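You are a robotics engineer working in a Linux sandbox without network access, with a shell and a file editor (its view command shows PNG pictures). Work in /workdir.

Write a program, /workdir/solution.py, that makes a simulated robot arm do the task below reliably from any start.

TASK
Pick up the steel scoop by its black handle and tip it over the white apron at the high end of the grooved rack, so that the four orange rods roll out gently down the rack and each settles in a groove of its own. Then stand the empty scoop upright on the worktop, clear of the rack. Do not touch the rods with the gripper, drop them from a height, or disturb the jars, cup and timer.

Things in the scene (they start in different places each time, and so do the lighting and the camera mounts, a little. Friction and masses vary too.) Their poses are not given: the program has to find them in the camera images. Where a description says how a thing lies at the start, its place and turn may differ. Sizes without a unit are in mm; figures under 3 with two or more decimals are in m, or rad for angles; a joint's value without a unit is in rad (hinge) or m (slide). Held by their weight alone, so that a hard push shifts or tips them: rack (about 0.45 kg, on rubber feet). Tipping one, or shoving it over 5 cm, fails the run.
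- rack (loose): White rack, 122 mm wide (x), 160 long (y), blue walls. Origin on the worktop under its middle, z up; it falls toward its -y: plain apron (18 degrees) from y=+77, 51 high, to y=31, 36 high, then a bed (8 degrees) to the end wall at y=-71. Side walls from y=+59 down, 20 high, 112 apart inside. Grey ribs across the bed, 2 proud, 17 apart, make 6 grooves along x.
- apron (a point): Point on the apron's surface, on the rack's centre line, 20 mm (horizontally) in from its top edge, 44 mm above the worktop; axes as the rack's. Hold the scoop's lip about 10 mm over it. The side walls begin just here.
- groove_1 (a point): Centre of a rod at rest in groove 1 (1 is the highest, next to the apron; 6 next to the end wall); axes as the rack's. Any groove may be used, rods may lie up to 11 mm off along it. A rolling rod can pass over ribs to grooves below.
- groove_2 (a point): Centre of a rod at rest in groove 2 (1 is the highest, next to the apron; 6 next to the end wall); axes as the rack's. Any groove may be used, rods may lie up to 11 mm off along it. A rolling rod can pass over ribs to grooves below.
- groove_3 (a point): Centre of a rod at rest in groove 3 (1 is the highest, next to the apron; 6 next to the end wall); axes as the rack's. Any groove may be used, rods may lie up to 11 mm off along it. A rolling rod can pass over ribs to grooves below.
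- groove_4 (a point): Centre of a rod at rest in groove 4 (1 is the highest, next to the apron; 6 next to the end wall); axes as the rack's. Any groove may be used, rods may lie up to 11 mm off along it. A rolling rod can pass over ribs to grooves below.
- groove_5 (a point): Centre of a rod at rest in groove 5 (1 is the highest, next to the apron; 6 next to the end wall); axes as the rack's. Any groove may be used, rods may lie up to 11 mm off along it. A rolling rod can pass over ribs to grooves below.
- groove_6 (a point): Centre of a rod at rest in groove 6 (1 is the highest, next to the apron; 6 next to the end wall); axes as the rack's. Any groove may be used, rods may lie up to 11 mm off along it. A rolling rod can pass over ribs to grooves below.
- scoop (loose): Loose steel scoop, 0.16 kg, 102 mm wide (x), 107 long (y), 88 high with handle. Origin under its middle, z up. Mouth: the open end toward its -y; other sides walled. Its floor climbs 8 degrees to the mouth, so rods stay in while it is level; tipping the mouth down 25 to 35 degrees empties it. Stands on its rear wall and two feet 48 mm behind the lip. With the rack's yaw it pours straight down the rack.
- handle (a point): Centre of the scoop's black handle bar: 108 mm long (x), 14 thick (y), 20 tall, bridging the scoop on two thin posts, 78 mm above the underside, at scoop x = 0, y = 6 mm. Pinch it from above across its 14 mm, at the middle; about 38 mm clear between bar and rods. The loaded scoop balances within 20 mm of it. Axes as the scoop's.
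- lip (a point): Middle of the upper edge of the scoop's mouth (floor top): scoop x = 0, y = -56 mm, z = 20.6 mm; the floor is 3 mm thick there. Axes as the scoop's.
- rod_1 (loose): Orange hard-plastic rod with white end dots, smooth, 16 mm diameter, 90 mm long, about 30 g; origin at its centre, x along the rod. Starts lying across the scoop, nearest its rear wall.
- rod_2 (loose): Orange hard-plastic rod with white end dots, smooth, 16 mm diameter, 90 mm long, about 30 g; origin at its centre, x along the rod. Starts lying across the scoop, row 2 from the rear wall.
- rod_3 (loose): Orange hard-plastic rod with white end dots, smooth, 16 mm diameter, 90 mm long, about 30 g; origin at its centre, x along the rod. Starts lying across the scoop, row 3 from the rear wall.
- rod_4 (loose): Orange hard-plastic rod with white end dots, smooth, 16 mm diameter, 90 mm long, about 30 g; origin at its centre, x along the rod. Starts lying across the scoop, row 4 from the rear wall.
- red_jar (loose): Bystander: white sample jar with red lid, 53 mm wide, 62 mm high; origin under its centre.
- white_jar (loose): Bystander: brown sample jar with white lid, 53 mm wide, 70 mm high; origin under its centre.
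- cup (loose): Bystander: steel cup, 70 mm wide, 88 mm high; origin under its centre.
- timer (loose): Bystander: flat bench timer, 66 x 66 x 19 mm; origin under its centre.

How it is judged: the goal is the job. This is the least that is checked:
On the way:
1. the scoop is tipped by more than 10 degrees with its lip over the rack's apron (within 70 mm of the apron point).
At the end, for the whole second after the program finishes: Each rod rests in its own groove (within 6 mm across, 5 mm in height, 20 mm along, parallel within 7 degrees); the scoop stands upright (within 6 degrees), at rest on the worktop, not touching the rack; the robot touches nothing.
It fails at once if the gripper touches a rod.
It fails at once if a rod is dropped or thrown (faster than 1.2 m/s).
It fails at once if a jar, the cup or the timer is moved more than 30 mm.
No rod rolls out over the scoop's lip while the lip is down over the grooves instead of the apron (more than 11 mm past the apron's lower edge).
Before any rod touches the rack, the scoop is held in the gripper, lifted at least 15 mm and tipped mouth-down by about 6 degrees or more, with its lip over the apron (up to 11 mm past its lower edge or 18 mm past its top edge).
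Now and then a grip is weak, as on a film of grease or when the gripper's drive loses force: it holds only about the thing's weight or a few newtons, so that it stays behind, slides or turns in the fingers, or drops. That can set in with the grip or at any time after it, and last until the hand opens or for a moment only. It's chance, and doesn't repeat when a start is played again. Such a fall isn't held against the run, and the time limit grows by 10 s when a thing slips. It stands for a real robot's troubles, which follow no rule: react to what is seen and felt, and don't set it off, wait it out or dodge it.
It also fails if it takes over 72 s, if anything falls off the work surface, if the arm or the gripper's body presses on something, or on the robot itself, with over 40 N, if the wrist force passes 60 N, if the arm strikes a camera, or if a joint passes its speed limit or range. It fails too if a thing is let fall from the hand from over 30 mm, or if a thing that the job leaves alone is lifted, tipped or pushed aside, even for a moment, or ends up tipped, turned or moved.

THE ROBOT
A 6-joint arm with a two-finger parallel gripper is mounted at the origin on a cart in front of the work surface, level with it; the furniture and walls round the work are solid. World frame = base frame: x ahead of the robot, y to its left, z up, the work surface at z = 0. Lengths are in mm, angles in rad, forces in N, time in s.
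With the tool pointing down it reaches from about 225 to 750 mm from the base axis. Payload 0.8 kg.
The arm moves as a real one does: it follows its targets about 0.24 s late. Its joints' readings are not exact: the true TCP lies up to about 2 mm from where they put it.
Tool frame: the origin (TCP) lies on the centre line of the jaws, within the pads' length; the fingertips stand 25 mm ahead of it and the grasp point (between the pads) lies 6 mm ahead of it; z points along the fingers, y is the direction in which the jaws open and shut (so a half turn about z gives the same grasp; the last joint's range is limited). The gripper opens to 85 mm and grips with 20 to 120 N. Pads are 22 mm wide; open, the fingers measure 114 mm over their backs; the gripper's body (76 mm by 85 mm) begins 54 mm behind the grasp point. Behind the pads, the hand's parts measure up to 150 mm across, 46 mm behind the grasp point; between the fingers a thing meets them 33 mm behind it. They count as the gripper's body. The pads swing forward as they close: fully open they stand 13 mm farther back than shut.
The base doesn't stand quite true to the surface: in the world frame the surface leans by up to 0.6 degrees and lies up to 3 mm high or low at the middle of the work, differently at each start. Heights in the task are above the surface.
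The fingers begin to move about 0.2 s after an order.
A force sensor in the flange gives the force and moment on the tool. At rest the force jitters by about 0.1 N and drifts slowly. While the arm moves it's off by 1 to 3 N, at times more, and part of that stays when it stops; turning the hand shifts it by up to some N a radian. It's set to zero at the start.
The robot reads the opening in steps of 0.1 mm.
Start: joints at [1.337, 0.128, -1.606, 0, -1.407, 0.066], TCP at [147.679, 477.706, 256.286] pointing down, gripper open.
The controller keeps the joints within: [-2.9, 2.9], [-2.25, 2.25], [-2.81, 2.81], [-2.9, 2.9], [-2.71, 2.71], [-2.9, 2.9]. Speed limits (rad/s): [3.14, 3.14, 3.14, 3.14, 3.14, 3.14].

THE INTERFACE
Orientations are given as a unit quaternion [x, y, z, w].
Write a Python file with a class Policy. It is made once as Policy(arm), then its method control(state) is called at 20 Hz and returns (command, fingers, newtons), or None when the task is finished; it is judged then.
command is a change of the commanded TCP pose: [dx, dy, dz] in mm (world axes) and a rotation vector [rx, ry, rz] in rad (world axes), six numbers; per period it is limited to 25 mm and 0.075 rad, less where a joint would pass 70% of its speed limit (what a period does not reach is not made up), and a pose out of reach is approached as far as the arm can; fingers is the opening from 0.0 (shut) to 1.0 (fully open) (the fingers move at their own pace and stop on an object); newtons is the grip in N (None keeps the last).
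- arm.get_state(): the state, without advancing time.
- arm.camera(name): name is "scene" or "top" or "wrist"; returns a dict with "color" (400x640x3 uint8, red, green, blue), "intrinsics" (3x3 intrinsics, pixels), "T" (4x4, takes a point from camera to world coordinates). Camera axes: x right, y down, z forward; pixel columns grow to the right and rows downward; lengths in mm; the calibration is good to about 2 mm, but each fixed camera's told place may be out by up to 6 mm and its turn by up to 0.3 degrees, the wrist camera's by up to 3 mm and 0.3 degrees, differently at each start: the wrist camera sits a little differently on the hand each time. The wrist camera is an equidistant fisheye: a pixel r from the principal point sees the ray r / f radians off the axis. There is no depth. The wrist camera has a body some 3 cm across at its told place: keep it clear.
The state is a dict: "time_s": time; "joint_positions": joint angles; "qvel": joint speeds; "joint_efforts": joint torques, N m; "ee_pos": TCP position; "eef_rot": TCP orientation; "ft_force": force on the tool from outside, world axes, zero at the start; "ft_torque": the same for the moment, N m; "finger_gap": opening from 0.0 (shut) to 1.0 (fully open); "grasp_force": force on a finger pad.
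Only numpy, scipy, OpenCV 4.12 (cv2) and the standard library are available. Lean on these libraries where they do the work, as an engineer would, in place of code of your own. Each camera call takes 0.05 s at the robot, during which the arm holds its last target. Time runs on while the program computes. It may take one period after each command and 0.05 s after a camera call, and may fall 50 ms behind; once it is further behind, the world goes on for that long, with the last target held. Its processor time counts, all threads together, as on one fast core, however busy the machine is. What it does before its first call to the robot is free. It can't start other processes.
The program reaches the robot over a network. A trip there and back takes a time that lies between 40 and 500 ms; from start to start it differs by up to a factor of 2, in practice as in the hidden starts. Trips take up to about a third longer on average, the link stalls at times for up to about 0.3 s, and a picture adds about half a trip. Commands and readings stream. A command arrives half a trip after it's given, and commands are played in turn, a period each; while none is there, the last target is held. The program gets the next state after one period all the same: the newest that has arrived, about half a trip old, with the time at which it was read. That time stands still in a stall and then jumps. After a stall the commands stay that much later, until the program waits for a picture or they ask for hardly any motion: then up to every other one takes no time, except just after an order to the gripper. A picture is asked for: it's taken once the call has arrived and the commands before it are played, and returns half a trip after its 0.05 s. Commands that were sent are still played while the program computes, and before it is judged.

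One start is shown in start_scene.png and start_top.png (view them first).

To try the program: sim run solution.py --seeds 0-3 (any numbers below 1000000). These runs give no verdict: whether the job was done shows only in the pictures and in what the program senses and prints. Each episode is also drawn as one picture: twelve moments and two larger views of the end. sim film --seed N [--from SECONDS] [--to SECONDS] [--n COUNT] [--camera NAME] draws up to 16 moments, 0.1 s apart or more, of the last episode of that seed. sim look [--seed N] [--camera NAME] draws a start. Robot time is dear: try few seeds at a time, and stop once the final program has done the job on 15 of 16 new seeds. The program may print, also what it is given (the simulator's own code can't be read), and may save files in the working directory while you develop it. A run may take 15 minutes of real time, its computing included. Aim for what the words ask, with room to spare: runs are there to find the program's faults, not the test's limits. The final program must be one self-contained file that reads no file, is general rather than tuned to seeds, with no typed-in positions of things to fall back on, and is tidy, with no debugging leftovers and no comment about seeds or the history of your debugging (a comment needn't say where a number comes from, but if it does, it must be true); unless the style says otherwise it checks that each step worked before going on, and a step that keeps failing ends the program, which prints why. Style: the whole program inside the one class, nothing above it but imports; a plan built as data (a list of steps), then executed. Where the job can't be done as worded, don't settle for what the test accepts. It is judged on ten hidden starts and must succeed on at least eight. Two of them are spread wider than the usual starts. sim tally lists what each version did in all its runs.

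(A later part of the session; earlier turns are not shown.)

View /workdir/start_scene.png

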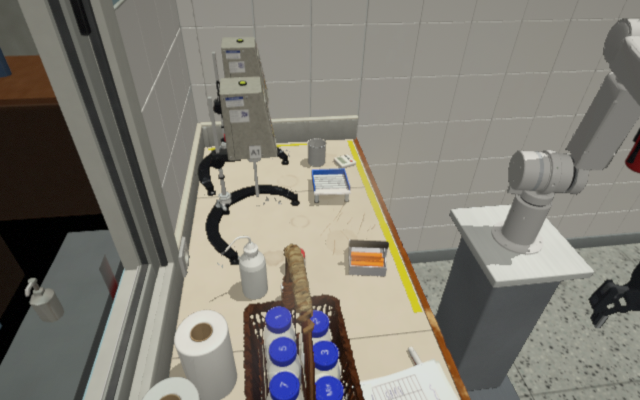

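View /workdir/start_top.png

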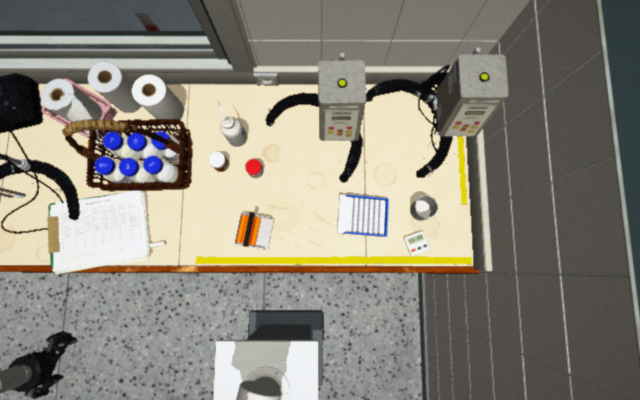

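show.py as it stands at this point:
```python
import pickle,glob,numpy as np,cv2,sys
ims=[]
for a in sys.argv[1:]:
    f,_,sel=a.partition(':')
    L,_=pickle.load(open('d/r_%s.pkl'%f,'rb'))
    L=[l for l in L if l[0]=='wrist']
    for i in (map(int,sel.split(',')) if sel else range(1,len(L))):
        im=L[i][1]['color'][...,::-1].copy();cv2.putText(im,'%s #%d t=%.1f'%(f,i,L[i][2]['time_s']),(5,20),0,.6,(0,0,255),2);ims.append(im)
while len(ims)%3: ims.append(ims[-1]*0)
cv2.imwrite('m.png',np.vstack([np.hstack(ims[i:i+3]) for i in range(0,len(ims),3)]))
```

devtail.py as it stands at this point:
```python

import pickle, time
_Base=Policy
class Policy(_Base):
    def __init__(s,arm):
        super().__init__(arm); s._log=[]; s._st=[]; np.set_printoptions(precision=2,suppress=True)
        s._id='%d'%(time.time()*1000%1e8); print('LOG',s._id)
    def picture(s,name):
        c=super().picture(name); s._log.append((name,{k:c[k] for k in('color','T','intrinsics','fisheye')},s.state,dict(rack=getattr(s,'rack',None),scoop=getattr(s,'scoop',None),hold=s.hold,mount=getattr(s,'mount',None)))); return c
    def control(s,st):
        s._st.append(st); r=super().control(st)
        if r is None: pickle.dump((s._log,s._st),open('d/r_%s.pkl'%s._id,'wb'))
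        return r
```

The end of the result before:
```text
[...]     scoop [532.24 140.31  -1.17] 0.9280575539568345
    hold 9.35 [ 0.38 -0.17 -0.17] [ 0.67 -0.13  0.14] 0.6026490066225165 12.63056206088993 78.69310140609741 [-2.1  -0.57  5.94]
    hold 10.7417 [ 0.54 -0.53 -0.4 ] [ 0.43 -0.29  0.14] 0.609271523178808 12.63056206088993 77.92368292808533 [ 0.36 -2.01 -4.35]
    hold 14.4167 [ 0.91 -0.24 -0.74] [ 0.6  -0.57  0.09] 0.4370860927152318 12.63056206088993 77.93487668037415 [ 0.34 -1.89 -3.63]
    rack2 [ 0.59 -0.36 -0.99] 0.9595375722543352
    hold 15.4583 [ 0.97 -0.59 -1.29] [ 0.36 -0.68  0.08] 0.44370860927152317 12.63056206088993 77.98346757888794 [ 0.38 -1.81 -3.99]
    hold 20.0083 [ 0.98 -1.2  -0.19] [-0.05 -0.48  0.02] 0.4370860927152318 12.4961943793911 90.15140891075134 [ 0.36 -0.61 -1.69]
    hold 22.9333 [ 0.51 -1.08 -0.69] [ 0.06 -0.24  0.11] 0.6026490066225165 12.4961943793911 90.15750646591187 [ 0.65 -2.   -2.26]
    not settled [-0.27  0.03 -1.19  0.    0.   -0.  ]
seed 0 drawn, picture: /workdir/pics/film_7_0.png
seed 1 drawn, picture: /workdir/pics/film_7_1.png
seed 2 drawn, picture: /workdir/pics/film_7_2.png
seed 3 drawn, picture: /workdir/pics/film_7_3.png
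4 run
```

```bash
cd /workdir; sed -i "s/s._id='%d'%(time.time()\*1000%1e8)/import os; s._id=os.urandom(3).hex()/" devtail.py; ls d; python3 show.py 15778694
```

View /workdir/m.png

View /workdir/pics/film_7_1.png

```text
D.pkl
p_1799215271.pkl
q_1799215423.pkl
q_1799215424.pkl
r_15778693.pkl
r_15778694.pkl
```

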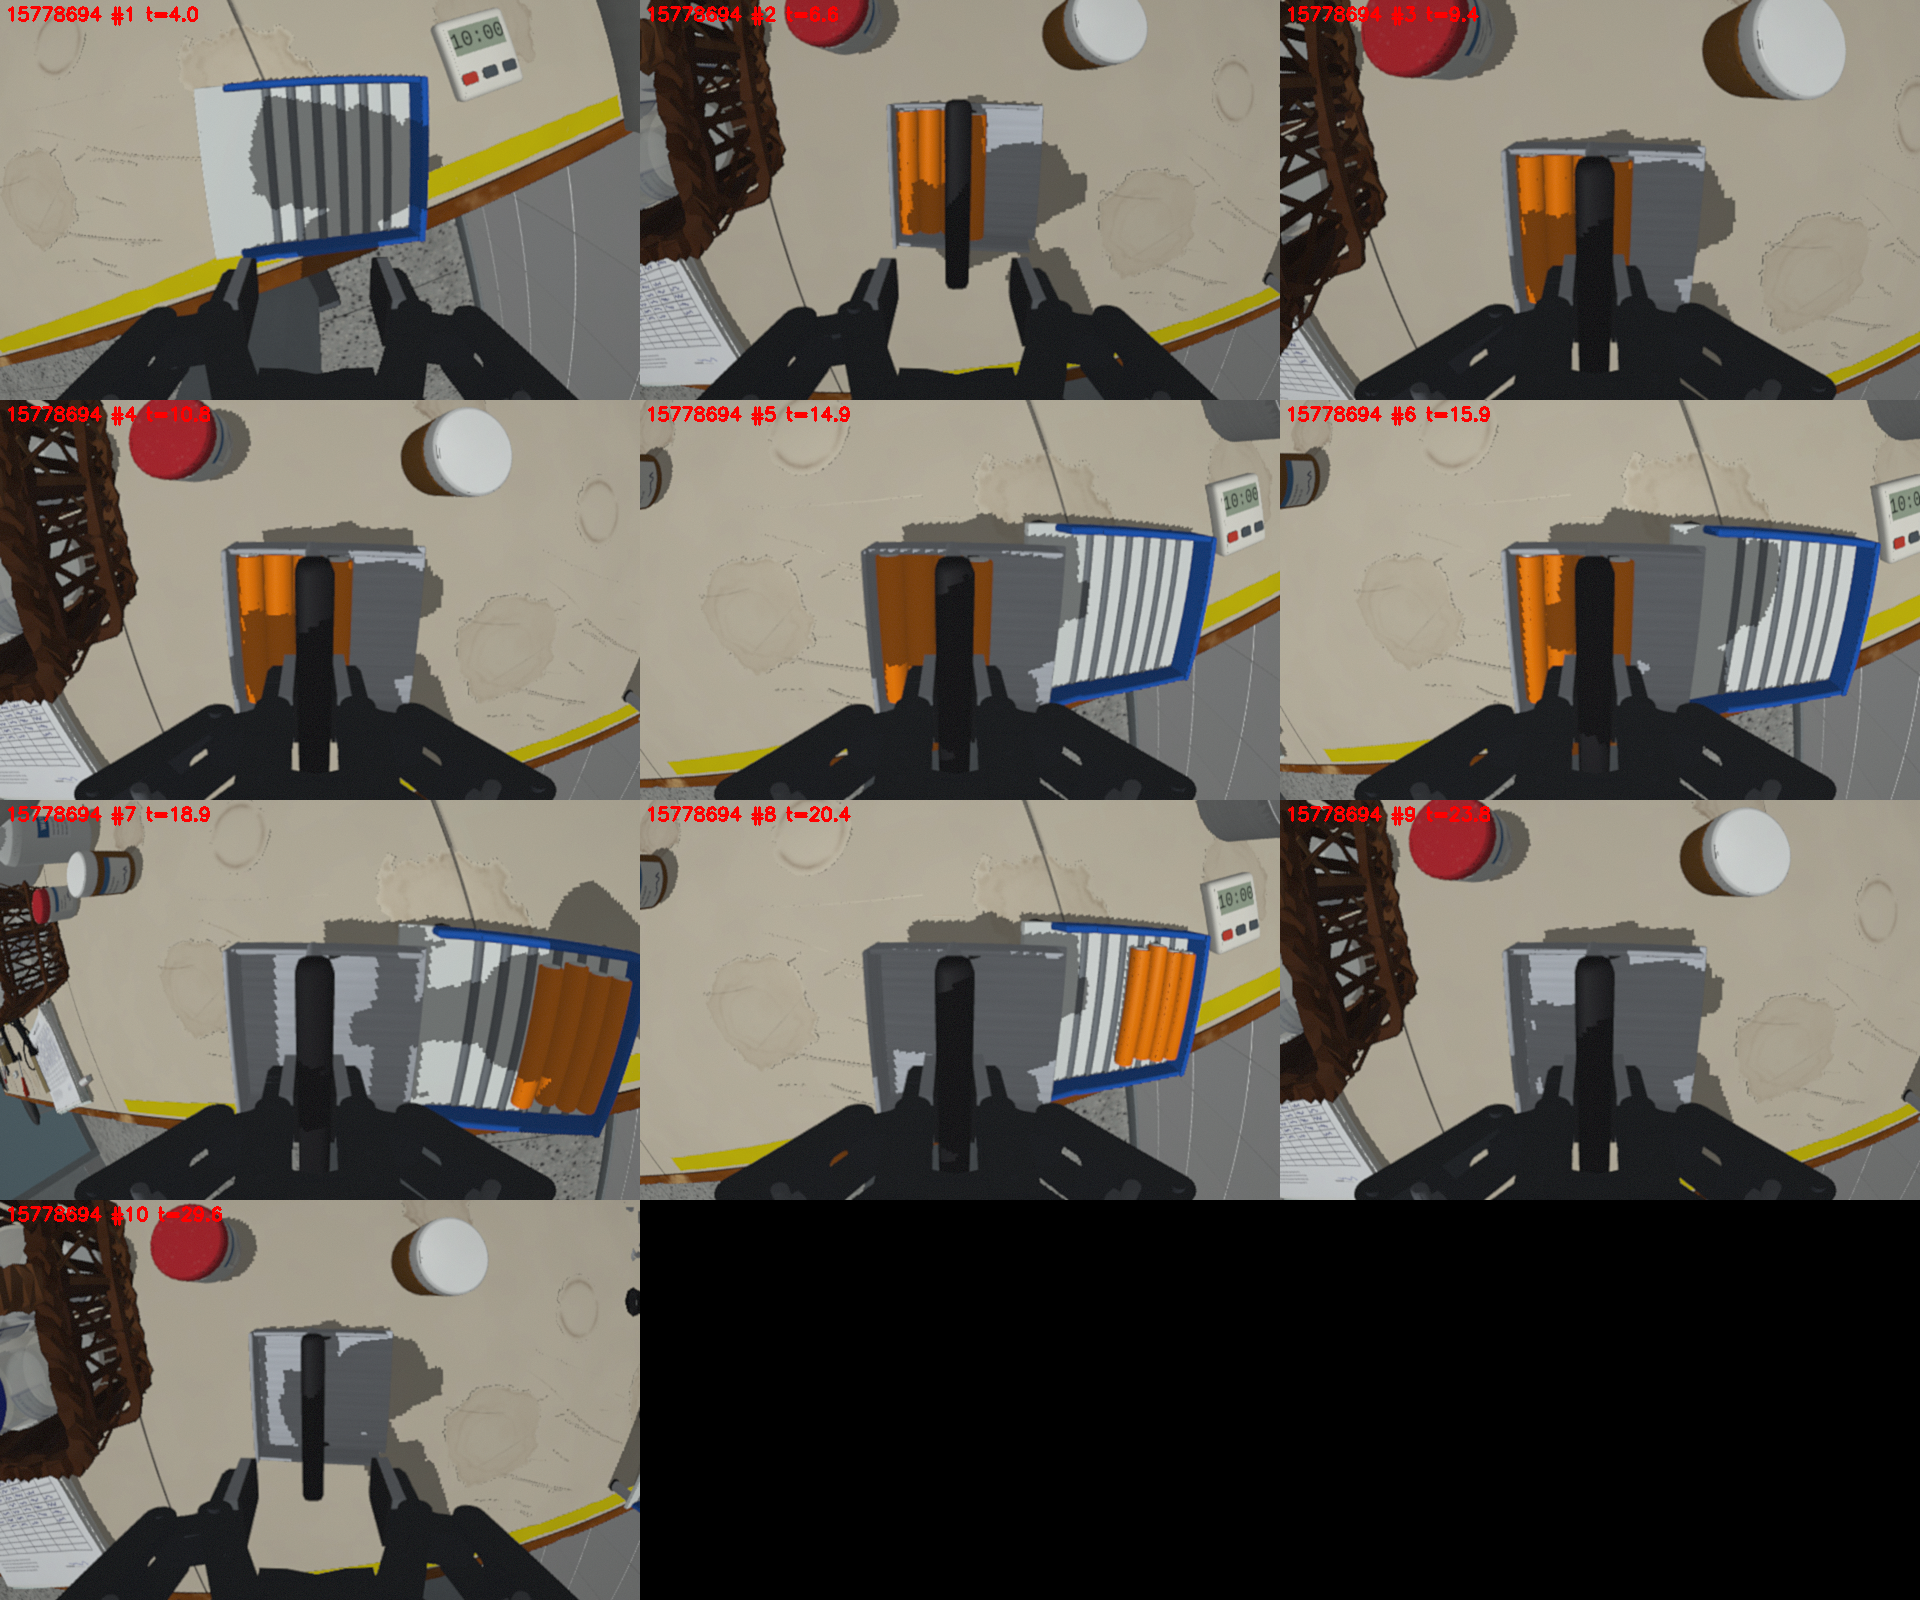

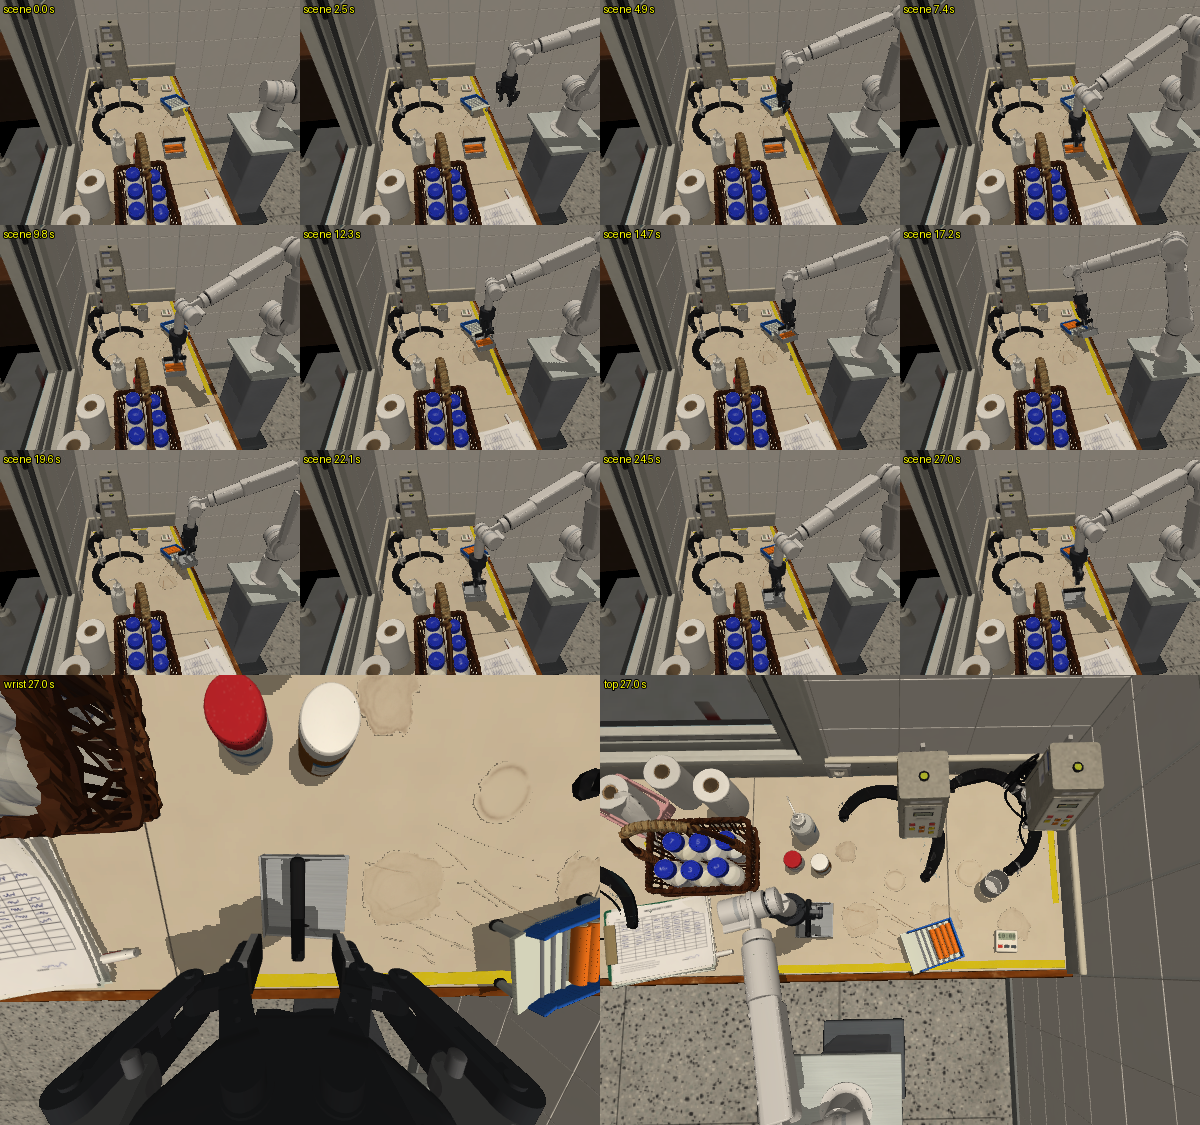

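```bash
cd /workdir; python3 -c "
import pickle,numpy as np
from scipy.spatial.transform import Rotation as R
np.set_printoptions(precision=2,suppress=True)
L,S=pickle.load(open('d/r_15778694.pkl','rb'));e=L[-1][3]
for s in S:
  if 15.7<s['time_s']<20.5 or 8<s['time_s']<10:
    T=np.eye(4);T[:3,:3]=R.from_quat(s['eef_rot']).as_matrix();T[:3,3]=s['ee_pos'];M=np.linalg.inv(e['rack'])@T@e['hold']
    print('%.2f'%s['time_s'],(M@[0,-56,20.6,1])[:3],'%.1f'%np.degrees(R.from_matrix(M[:3,:3]).as_rotvec()[0]),s['ft_force'],s['ft_torque'],'%.1f %.1f'%(s['grasp_force'],s['finger_gap']*85))
"; sim film --seed 0 --from 16.4 --to 17.9 --n 16 --camera wrist; python3 -c "
import cv2,numpy as np
cv2.imwrite('m.png',np.vstack([cv2.imread('pics/film_7_%d.png'%i)[675:] for i in (2,3)]))"; ls pics
```

View /workdir/m.png

```text
8.01 [  9.92 417.34  24.14] -0.0 [ 3.57 -5.18 -0.02] [-0.18 -0.13 -0.04] 0.0 51.1
8.06 [ 10.02 417.39  23.46] -0.0 [ 4.39 -4.62 -0.31] [-0.15 -0.15 -0.05] 0.0 51.1
8.11 [ 10.11 417.44  23.03] 0.0 [ 4.42 -4.65  0.01] [-0.15 -0.15 -0.06] 0.0 51.1
8.15 [ 10.16 417.47  22.78] 0.0 [ 3.97 -4.58  0.15] [-0.15 -0.13 -0.06] 0.0 51.1
8.21 [ 10.18 417.48  22.51] 0.0 [ 3.79 -4.72  0.47] [-0.17 -0.13 -0.06] 0.0 51.1
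8.25 [ 10.18 417.47  22.36] 0.0 [ 3.83 -5.22  0.51] [-0.17 -0.13 -0.06] 0.0 51.1
8.31 [ 10.17 417.46  22.19] 0.0 [ 3.56 -5.04  0.51] [-0.17 -0.14 -0.04] 0.0 51.1
8.35 [ 10.15 417.44  22.1 ] 0.0 [ 3.53 -5.33  0.88] [-0.16 -0.13 -0.06] 0.0 51.1
8.41 [ 10.13 417.43  22.  ] 0.0 [ 3.48 -5.18  0.47] [-0.17 -0.13 -0.05] 0.0 51.1
8.45 [ 10.12 417.42  21.94] 0.0 [ 3.68 -4.84  0.77] [-0.16 -0.12 -0.05] 0.0 51.1
8.51 [ 10.11 417.4   21.88] 0.0 [ 3.82 -4.79  0.26] [-0.17 -0.14 -0.06] 0.0 51.1
8.56 [ 10.1  417.4   21.85] 0.0 [ 3.96 -4.87  0.49] [-0.16 -0.13 -0.05] 0.0 47.4
8.61 [ 10.1  417.39  21.83] 0.0 [ 3.69 -5.22  0.25] [-0.17 -0.13 -0.06] 0.0 40.3
8.66 [ 10.08 417.38  21.8 ] 0.0 [ 3.63 -5.18  0.02] [-0.18 -0.12 -0.04] 0.0 32.8
8.71 [ 10.07 417.38  21.78] -0.0 [ 3.83 -5.26  0.34] [-0.16 -0.13 -0.06] 0.0 25.4
8.75 [ 10.07 417.37  21.77] -0.0 [ 3.69 -5.06  0.1 ] [-0.16 -0.13 -0.05] 0.0 19.1
8.81 [ 10.14 417.42  21.8 ] 0.0 [ 2.71 -3.96  2.17] [-0.04  0.01 -0.04] 78.1 12.8
8.85 [ 10.16 417.41  21.8 ] 0.0 [ 2.87 -3.96  2.32] [-0.1   0.04 -0.05] 78.1 12.8
8.91 [ 10.16 417.4   21.8 ] 0.0 [ 2.82 -4.1   2.62] [-0.02  0.04 -0.05] 78.1 12.8
8.96 [ 10.16 417.41  21.8 ] 0.0 [ 3.09 -4.03  2.61] [-0.04  0.04 -0.04] 78.1 12.8
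9.00 [ 10.16 417.41  21.8 ] 0.0 [ 2.79 -4.07  2.51] [-0.05  0.04 -0.04] 78.1 12.8
9.05 [ 10.16 417.41  21.8 ] 0.0 [ 2.8  -4.27  2.39] [-0.06  0.03 -0.04] 78.1 12.8
9.10 [ 10.16 417.41  21.8 ] 0.0 [ 2.76 -3.85  2.56] [-0.06  0.05 -0.06] 78.1 12.8
9.15 [ 10.16 417.41  21.8 ] 0.0 [ 2.79 -4.22  2.51] [-0.07  0.04 -0.05] 78.1 12.8
9.20 [ 10.16 417.41  21.8 ] 0.0 [ 2.77 -4.13  2.45] [-0.06  0.04 -0.06] 78.1 12.8
9.25 [ 10.16 417.41  21.8 ] 0.0 [ 2.7  -4.07  2.68] [-0.06  0.05 -0.05] 78.1 12.8
9.31 [ 10.16 417.41  21.8 ] 0.0 [ 2.82 -4.38  2.62] [-0.07  0.04 -0.06] 78.1 12.8
9.36 [ 10.16 417.41  21.8 ] 0.0 [ 2.69 -3.97  2.42] [-0.06  0.04 -0.05] 78.1 12.8
9.61 [ 10.16 417.41  21.8 ] 0.0 [ 2.93 -4.22  2.49] [-0.07  0.04 -0.03] 78.1 12.8
9.66 [ 10.16 417.41  21.8 ] 0.0 [ 2.82 -4.38  2.47] [-0.06  0.04 -0.05] 78.1 12.8
9.72 [ 10.16 417.41  21.8 ] 0.0 [ 2.73 -4.21  2.53] [-0.06  0.04 -0.06] 78.1 12.8
9.76 [ 10.16 417.41  21.8 ] 0.0 [ 2.74 -4.36  2.59] [-0.08  0.04 -0.06] 78.1 12.8
9.82 [ 10.14 417.4   21.8 ] 0.0 [ 3.68 -3.92  2.08] [-0.01 -0.09 -0.03] 78.1 12.8
9.87 [  9.96 417.24  21.86] -0.0 [ 4.15 -4.81 -1.97] [-0.14 -0.25 -0.04] 77.8 12.8
9.91 [  9.28 416.8   22.2 ] -0.1 [ 3.77 -4.75 -2.69] [-0.16 -0.17 -0.05] 77.8 12.8
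9.97 [  8.33 416.16  23.72] -0.2 [ 2.37 -5.45 -4.2 ] [-0.21 -0.08 -0.05] 77.8 12.6
15.71 [-0.25 59.28 60.86] 5.1 [ 4.93 -5.3  -2.11] [-0.29 -0.11 -0.09] 77.9 12.6
15.76 [-0.2  59.27 60.3 ] 5.4 [ 4.85 -5.42 -3.02] [-0.31 -0.09 -0.06] 77.9 12.6
15.81 [-0.14 59.4  59.96] 5.6 [ 3.78 -5.83 -3.1 ] [-0.31 -0.06 -0.08] 77.9 12.6
15.87 [-0.05 59.61 59.71] 5.7 [ 3.48 -5.21 -2.98] [-0.31 -0.07 -0.08] 77.9 12.6
16.07 [ 0.1  60.11 59.39] 5.9 [ 3.53 -5.16 -2.73] [-0.31 -0.07 -0.09] 77.9 12.6
16.12 [ 0.11 60.15 59.35] 6.0 [ 3.79 -5.1  -3.21] [-0.3  -0.07 -0.07] 77.9 12.6
16.17 [ 0.11 60.16 59.33] 6.0 [ 3.63 -5.21 -2.93] [-0.3  -0.06 -0.08] 77.9 12.6
16.22 [ 0.11 60.16 59.3 ] 6.0 [ 3.53 -5.14 -2.79] [-0.29 -0.06 -0.06] 77.9 12.6
16.27 [ 0.12 60.24 59.23] 6.1 [ 3.74 -5.22 -2.77] [-0.3  -0.07 -0.08] 77.8 12.6
16.32 [ 0.08 60.37 59.12] 6.3 [ 3.17 -5.42 -2.57] [-0.31 -0.05 -0.07] 77.9 12.6
16.37 [ 0.06 60.42 59.02] 6.6 [ 3.12 -6.1  -2.69] [-0.33 -0.05 -0.09] 77.9 12.6
16.40 [ 0.06 60.4  58.92] 6.9 [ 2.87 -6.09 -3.01] [-0.34 -0.06 -0.08] 77.9 12.6
16.40 [ 0.06 60.4  58.92] 6.9 [ 2.87 -6.09 -3.01] [-0.34 -0.06 -0.08] 77.9 12.6
16.52 [ 0.03 60.11 58.54] 8.0 [ 3.93 -5.3  -2.87] [-0.37 -0.06 -0.1 ] 77.9 12.6
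16.57 [-0.   59.97 58.34] 8.5 [ 3.96 -5.26 -3.02] [-0.37 -0.05 -0.08] 77.9 12.6
16.62 [-0.02 59.8  58.14] 9.1 [ 3.38 -5.32 -3.36] [-0.38 -0.02 -0.09] 77.9 12.6
16.67 [-0.02 59.72 57.99] 9.5 [ 3.59 -5.19 -2.93] [-0.39 -0.03 -0.09] 77.9 12.6
16.73 [-0.04 59.75 57.78] 10.1 [ 3.79 -4.9  -3.6 ] [-0.4  -0.04 -0.09] 77.9 12.6
16.77 [-0.06 59.82 57.59] 10.6 [ 3.78 -5.6  -3.26] [-0.41 -0.05 -0.11] 77.9 12.6
16.82 [-0.06 59.86 57.4 ] 11.2 [ 4.53 -5.33 -2.66] [-0.4  -0.05 -0.09] 77.9 12.6
16.87 [-0.06 59.87 57.24] 11.6 [ 4.46 -5.91 -2.66] [-0.44 -0.04 -0.11] 77.9 12.6
16.93 [-0.05 59.84 57.02] 12.3 [ 4.61 -6.29 -3.36] [-0.46 -0.05 -0.11] 77.9 12.6
16.98 [-0.06 59.86 56.81] 12.9 [ 3.34 -5.98 -2.99] [-0.46 -0.02 -0.1 ] 77.9 12.6
17.02 [-0.06 59.88 56.64] 13.4 [ 3.72 -5.69 -2.45] [-0.45 -0.02 -0.11] 77.9 12.6
17.07 [-0.07 59.89 56.44] 14.0 [ 4.02 -5.86 -2.55] [-0.43 -0.02 -0.11] 77.9 12.6
17.12 [-0.07 59.89 56.2 ] 14.7 [ 3.57 -5.5  -1.87] [-0.47 -0.02 -0.1 ] 77.9 12.6
17.17 [-0.07 59.89 56.03] 15.2 [ 3.63 -5.55 -2.76] [-0.49  0.   -0.1 ] 77.9 12.6
17.23 [-0.05 59.9  55.82] 15.9 [ 3.86 -6.53 -3.04] [-0.58  0.03 -0.12] 81.6 12.6
17.27 [-0.01 59.87 55.66] 16.5 [ 4.54 -6.25 -2.79] [-0.55 -0.01 -0.13] 83.3 12.6
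17.32 [-0.01 59.88 55.51] 17.1 [ 3.48 -5.72 -3.04] [-0.51  0.   -0.1 ] 83.4 12.6
17.38 [-0.03 59.9  55.38] 17.7 [ 3.91 -6.39 -3.17] [-0.54  0.01 -0.12] 85.6 12.6
17.43 [-0.04 59.92 55.29] 18.3 [ 3.48 -5.89 -3.15] [-0.54  0.   -0.12] 86.2 12.5
17.48 [-0.04 59.93 55.23] 18.9 [ 3.82 -5.61 -3.52] [-0.54  0.04 -0.11] 88.0 12.5
17.52 [-0.04 59.96 55.2 ] 19.4 [ 3.72 -5.46 -3.79] [-0.55  0.03 -0.12] 88.8 12.5
17.57 [-0.04 59.97 55.17] 20.0 [ 3.52 -4.39 -4.51] [-0.55  0.03 -0.11] 89.3 12.5
17.62 [-0.03 59.96 55.15] 20.7 [ 3.59 -5.06 -3.74] [-0.54  0.03 -0.12] 89.6 12.5
17.67 [-0.03 59.98 55.14] 21.2 [ 2.98 -5.58 -2.7 ] [-0.54  0.04 -0.1 ] 89.9 12.5
17.72 [-0.03 59.98 55.13] 21.8 [ 2.89 -4.16 -2.42] [-0.51  0.03 -0.11] 90.2 12.5
17.77 [-0.   59.98 55.16] 22.5 [ 3.59 -4.79 -2.54] [-0.51  0.03 -0.13] 90.7 12.5
17.82 [ 0.03 59.97 55.19] 23.0 [ 3.68 -5.43 -1.74] [-0.51  0.01 -0.11] 91.0 12.5
17.87 [ 0.06 59.95 55.23] 23.6 [ 4.01 -5.35 -2.05] [-0.53  0.04 -0.13] 91.5 12.5
17.92 [ 0.1  59.93 55.27] 24.2 [ 4.31 -4.94 -1.64] [-0.53  0.02 -0.14] 91.0 12.5
17.98 [ 0.11 59.92 55.28] 24.9 [ 3.46 -5.46 -0.82] [-0.56  0.01 -0.14] 91.4 12.5
18.02 [ 0.09 59.92 55.26] 25.4 [ 3.72 -5.35 -1.75] [-0.54  0.02 -0.15] 92.3 12.5
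18.07 [ 0.05 59.9  55.21] 25.9 [ 3.94 -4.57 -1.18] [-0.55  0.04 -0.13] 92.2 12.5
18.12 [ 0.01 59.8  55.13] 26.4 [ 4.26 -5.39 -1.86] [-0.57  0.04 -0.15] 92.2 12.5
18.17 [ 0.   59.66 55.05] 26.8 [ 4.12 -5.55 -2.38] [-0.59  0.05 -0.15] 92.2 12.5
18.23 [-0.   59.63 55.04] 27.1 [ 3.26 -6.6  -2.07] [-0.61  0.06 -0.13] 92.2 12.5
18.27 [ 0.   59.69 55.07] 27.2 [ 3.48 -5.89 -2.21] [-0.6   0.08 -0.14] 92.2 12.5
18.32 [ 0.02 59.8  55.14] 27.3 [ 3.93 -6.49 -1.89] [-0.6   0.06 -0.14] 92.2 12.5
18.38 [ 0.05 59.93 55.21] 27.4 [ 3.72 -6.06 -1.54] [-0.59  0.04 -0.14] 92.2 12.5
18.42 [ 0.08 60.01 55.25] 27.5 [ 3.73 -6.33 -1.79] [-0.6   0.05 -0.16] 92.2 12.5
18.48 [ 0.1  60.08 55.28] 27.5 [ 4.12 -6.33 -1.54] [-0.59  0.05 -0.15] 92.2 12.5
18.52 [ 0.1  60.12 55.29] 27.5 [ 4.   -6.39 -1.38] [-0.6   0.04 -0.15] 92.2 12.5
18.57 [ 0.1  60.15 55.29] 27.6 [ 3.95 -6.29 -1.04] [-0.6   0.04 -0.17] 92.2 12.5
18.62 [ 0.1  60.15 55.29] 27.6 [ 3.87 -6.16 -1.92] [-0.59  0.04 -0.16] 92.2 12.5
18.68 [ 0.1  60.14 55.28] 27.6 [ 4.07 -6.12 -1.39] [-0.59  0.04 -0.15] 92.2 12.5
18.73 [ 0.09 60.12 55.27] 27.6 [ 3.72 -6.03 -1.53] [-0.59  0.05 -0.15] 92.2 12.5
18.77 [ 0.09 60.1  55.26] 27.6 [ 3.69 -6.18 -1.62] [-0.59  0.04 -0.14] 92.2 12.5
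18.82 [ 0.08 60.08 55.25] 27.6 [ 3.75 -5.86 -1.57] [-0.6   0.04 -0.14] 92.2 12.5
18.88 [ 0.08 60.06 55.25] 27.6 [ 3.8  -6.28 -1.71] [-0.6   0.06 -0.15] 92.2 12.5
19.10 [ 0.07 60.01 55.24] 27.6 [ 4.31 -6.31 -1.61] [-0.6   0.04 -0.16] 92.2 12.5
19.15 [ 0.07 60.   55.23] 27.6 [ 4.43 -6.3  -1.67] [-0.6   0.05 -0.16] 92.2 12.5
19.20 [ 0.07 60.   55.23] 27.6 [ 4.29 -6.46 -1.6 ] [-0.6   0.04 -0.14] 92.2 12.5
19.25 [ 0.04 60.   55.23] 27.6 [ 4.   -6.23 -1.47] [-0.59  0.04 -0.15] 92.2 12.5
19.30 [-0.03 59.75 55.23] 27.4 [ 3.21 -6.32 -1.75] [-0.61  0.06 -0.14] 92.2 12.5
19.35 [ 0.09 59.06 55.28] 27.0 [ 3.3  -6.87 -2.78] [-0.65  0.07 -0.14] 92.2 12.5
19.39 [ 0.09 58.59 55.44] 26.4 [ 3.61 -6.31 -2.15] [-0.61  0.03 -0.14] 92.2 12.5
19.45 [-0.15 58.32 56.01] 25.2 [ 3.41 -5.56 -1.37] [-0.58  0.03 -0.14] 92.2 12.5
19.50 [-0.38 58.28 56.81] 23.9 [ 3.85 -5.86 -1.77] [-0.58  0.02 -0.13] 92.2 12.5
19.55 [-0.58 58.23 57.84] 22.4 [ 3.72 -6.05 -2.2 ] [-0.52  0.01 -0.14] 92.2 12.5
19.60 [-0.77 58.14 59.09] 20.6 [ 4.22 -5.72 -2.45] [-0.51  0.01 -0.11] 92.2 12.5
19.64 [-0.95 58.08 60.29] 18.9 [ 3.35 -5.21 -1.45] [-0.49  0.01 -0.1 ] 92.2 12.5
19.69 [-1.17 58.07 61.93] 16.8 [ 3.72 -6.96 -2.3 ] [-0.47 -0.03 -0.12] 92.2 12.5
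19.74 [-1.36 58.12 63.77] 14.7 [ 2.76 -6.12 -1.78] [-0.42 -0.03 -0.09] 92.1 12.5
19.80 [-1.51 58.28 66.11] 12.1 [ 3.5  -5.45 -1.89] [-0.38 -0.06 -0.1 ] 92.0 12.5
19.85 [-1.56 58.52 68.23] 10.0 [ 3.   -6.78 -2.6 ] [-0.37 -0.07 -0.1 ] 92.0 12.5
19.90 [-1.51 58.83 70.36] 7.9 [ 2.83 -6.5  -1.39] [-0.33 -0.1  -0.09] 92.0 12.5
19.95 [-1.37 59.22 72.43] 6.1 [ 3.16 -6.87 -1.54] [-0.29 -0.07 -0.06] 92.0 12.5
19.99 [-1.2  59.58 74.02] 4.7 [ 4.68 -5.67 -1.34] [-0.25 -0.13 -0.08] 92.0 12.5
20.04 [-0.94 60.03 75.68] 3.4 [ 3.16 -5.42 -1.56] [-0.21 -0.09 -0.06] 92.0 12.5
20.09 [-0.67 60.43 77.01] 2.4 [ 4.44 -5.66 -2.2 ] [-0.21 -0.15 -0.07] 92.0 12.5
20.14 [-0.43 60.68 78.  ] 1.7 [ 3.84 -6.15 -1.95] [-0.19 -0.13 -0.06] 92.0 12.5
20.20 [-0.23 60.67 78.79] 1.1 [ 3.9  -6.16 -1.7 ] [-0.21 -0.13 -0.07] 92.0 12.5
20.25 [-0.13 60.47 79.24] 0.7 [ 3.58 -6.17 -2.33] [-0.22 -0.12 -0.07] 92.0 12.5
20.30 [-0.09 60.21 79.52] 0.5 [ 3.6  -6.21 -1.8 ] [-0.21 -0.11 -0.06] 92.0 12.5
20.35 [-0.07 59.99 79.72] 0.3 [ 3.58 -6.54 -2.06] [-0.24 -0.11 -0.07] 92.0 12.5
picture: /workdir/pics/part_0_0.png
film_1_0.png
film_3_1.png
film_3_2.png
film_7_0.png
film_7_1.png
film_7_2.png
film_7_3.png
look_1.png
look_2.png
look_3.png
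look_4.png
look_5.png
look_6.png
look_7.png
look_8.png
part_0_0.png
```

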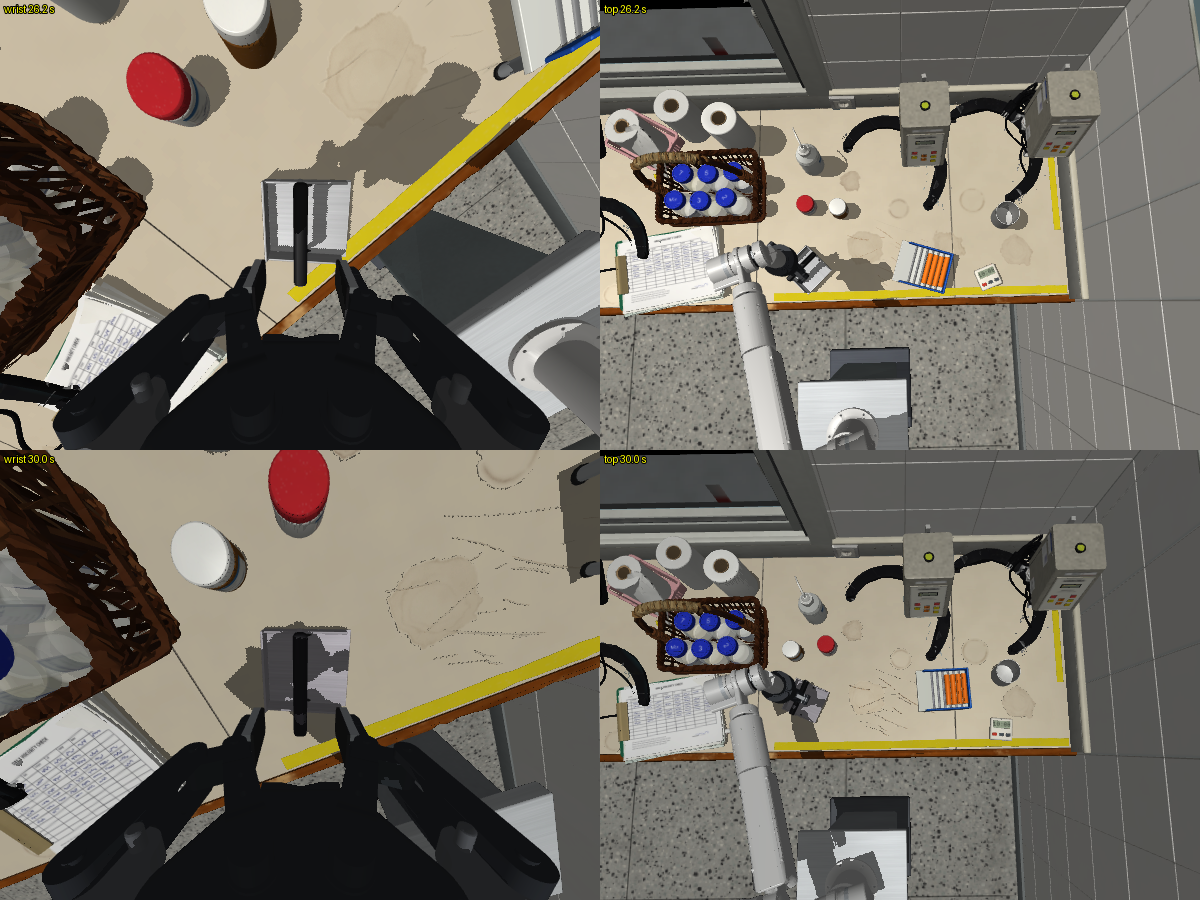

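View /workdir/pics/part_0_0.png

```bash
cd /workdir; for s in $(seq 10 39); do sim look --seed $s --camera top; done >/dev/null; python3 -c "
import cv2,numpy as np
ims=[cv2.resize(cv2.imread(f'pics/look_{i}.png')[100:290,160:480],None,fx=1.2,fy=1.2) for i in range(9,39)]
cv2.imwrite('m.png',np.vstack([np.hstack(ims[i:i+5]) for i in range(0,30,5)]))"
```

View /workdir/m.png

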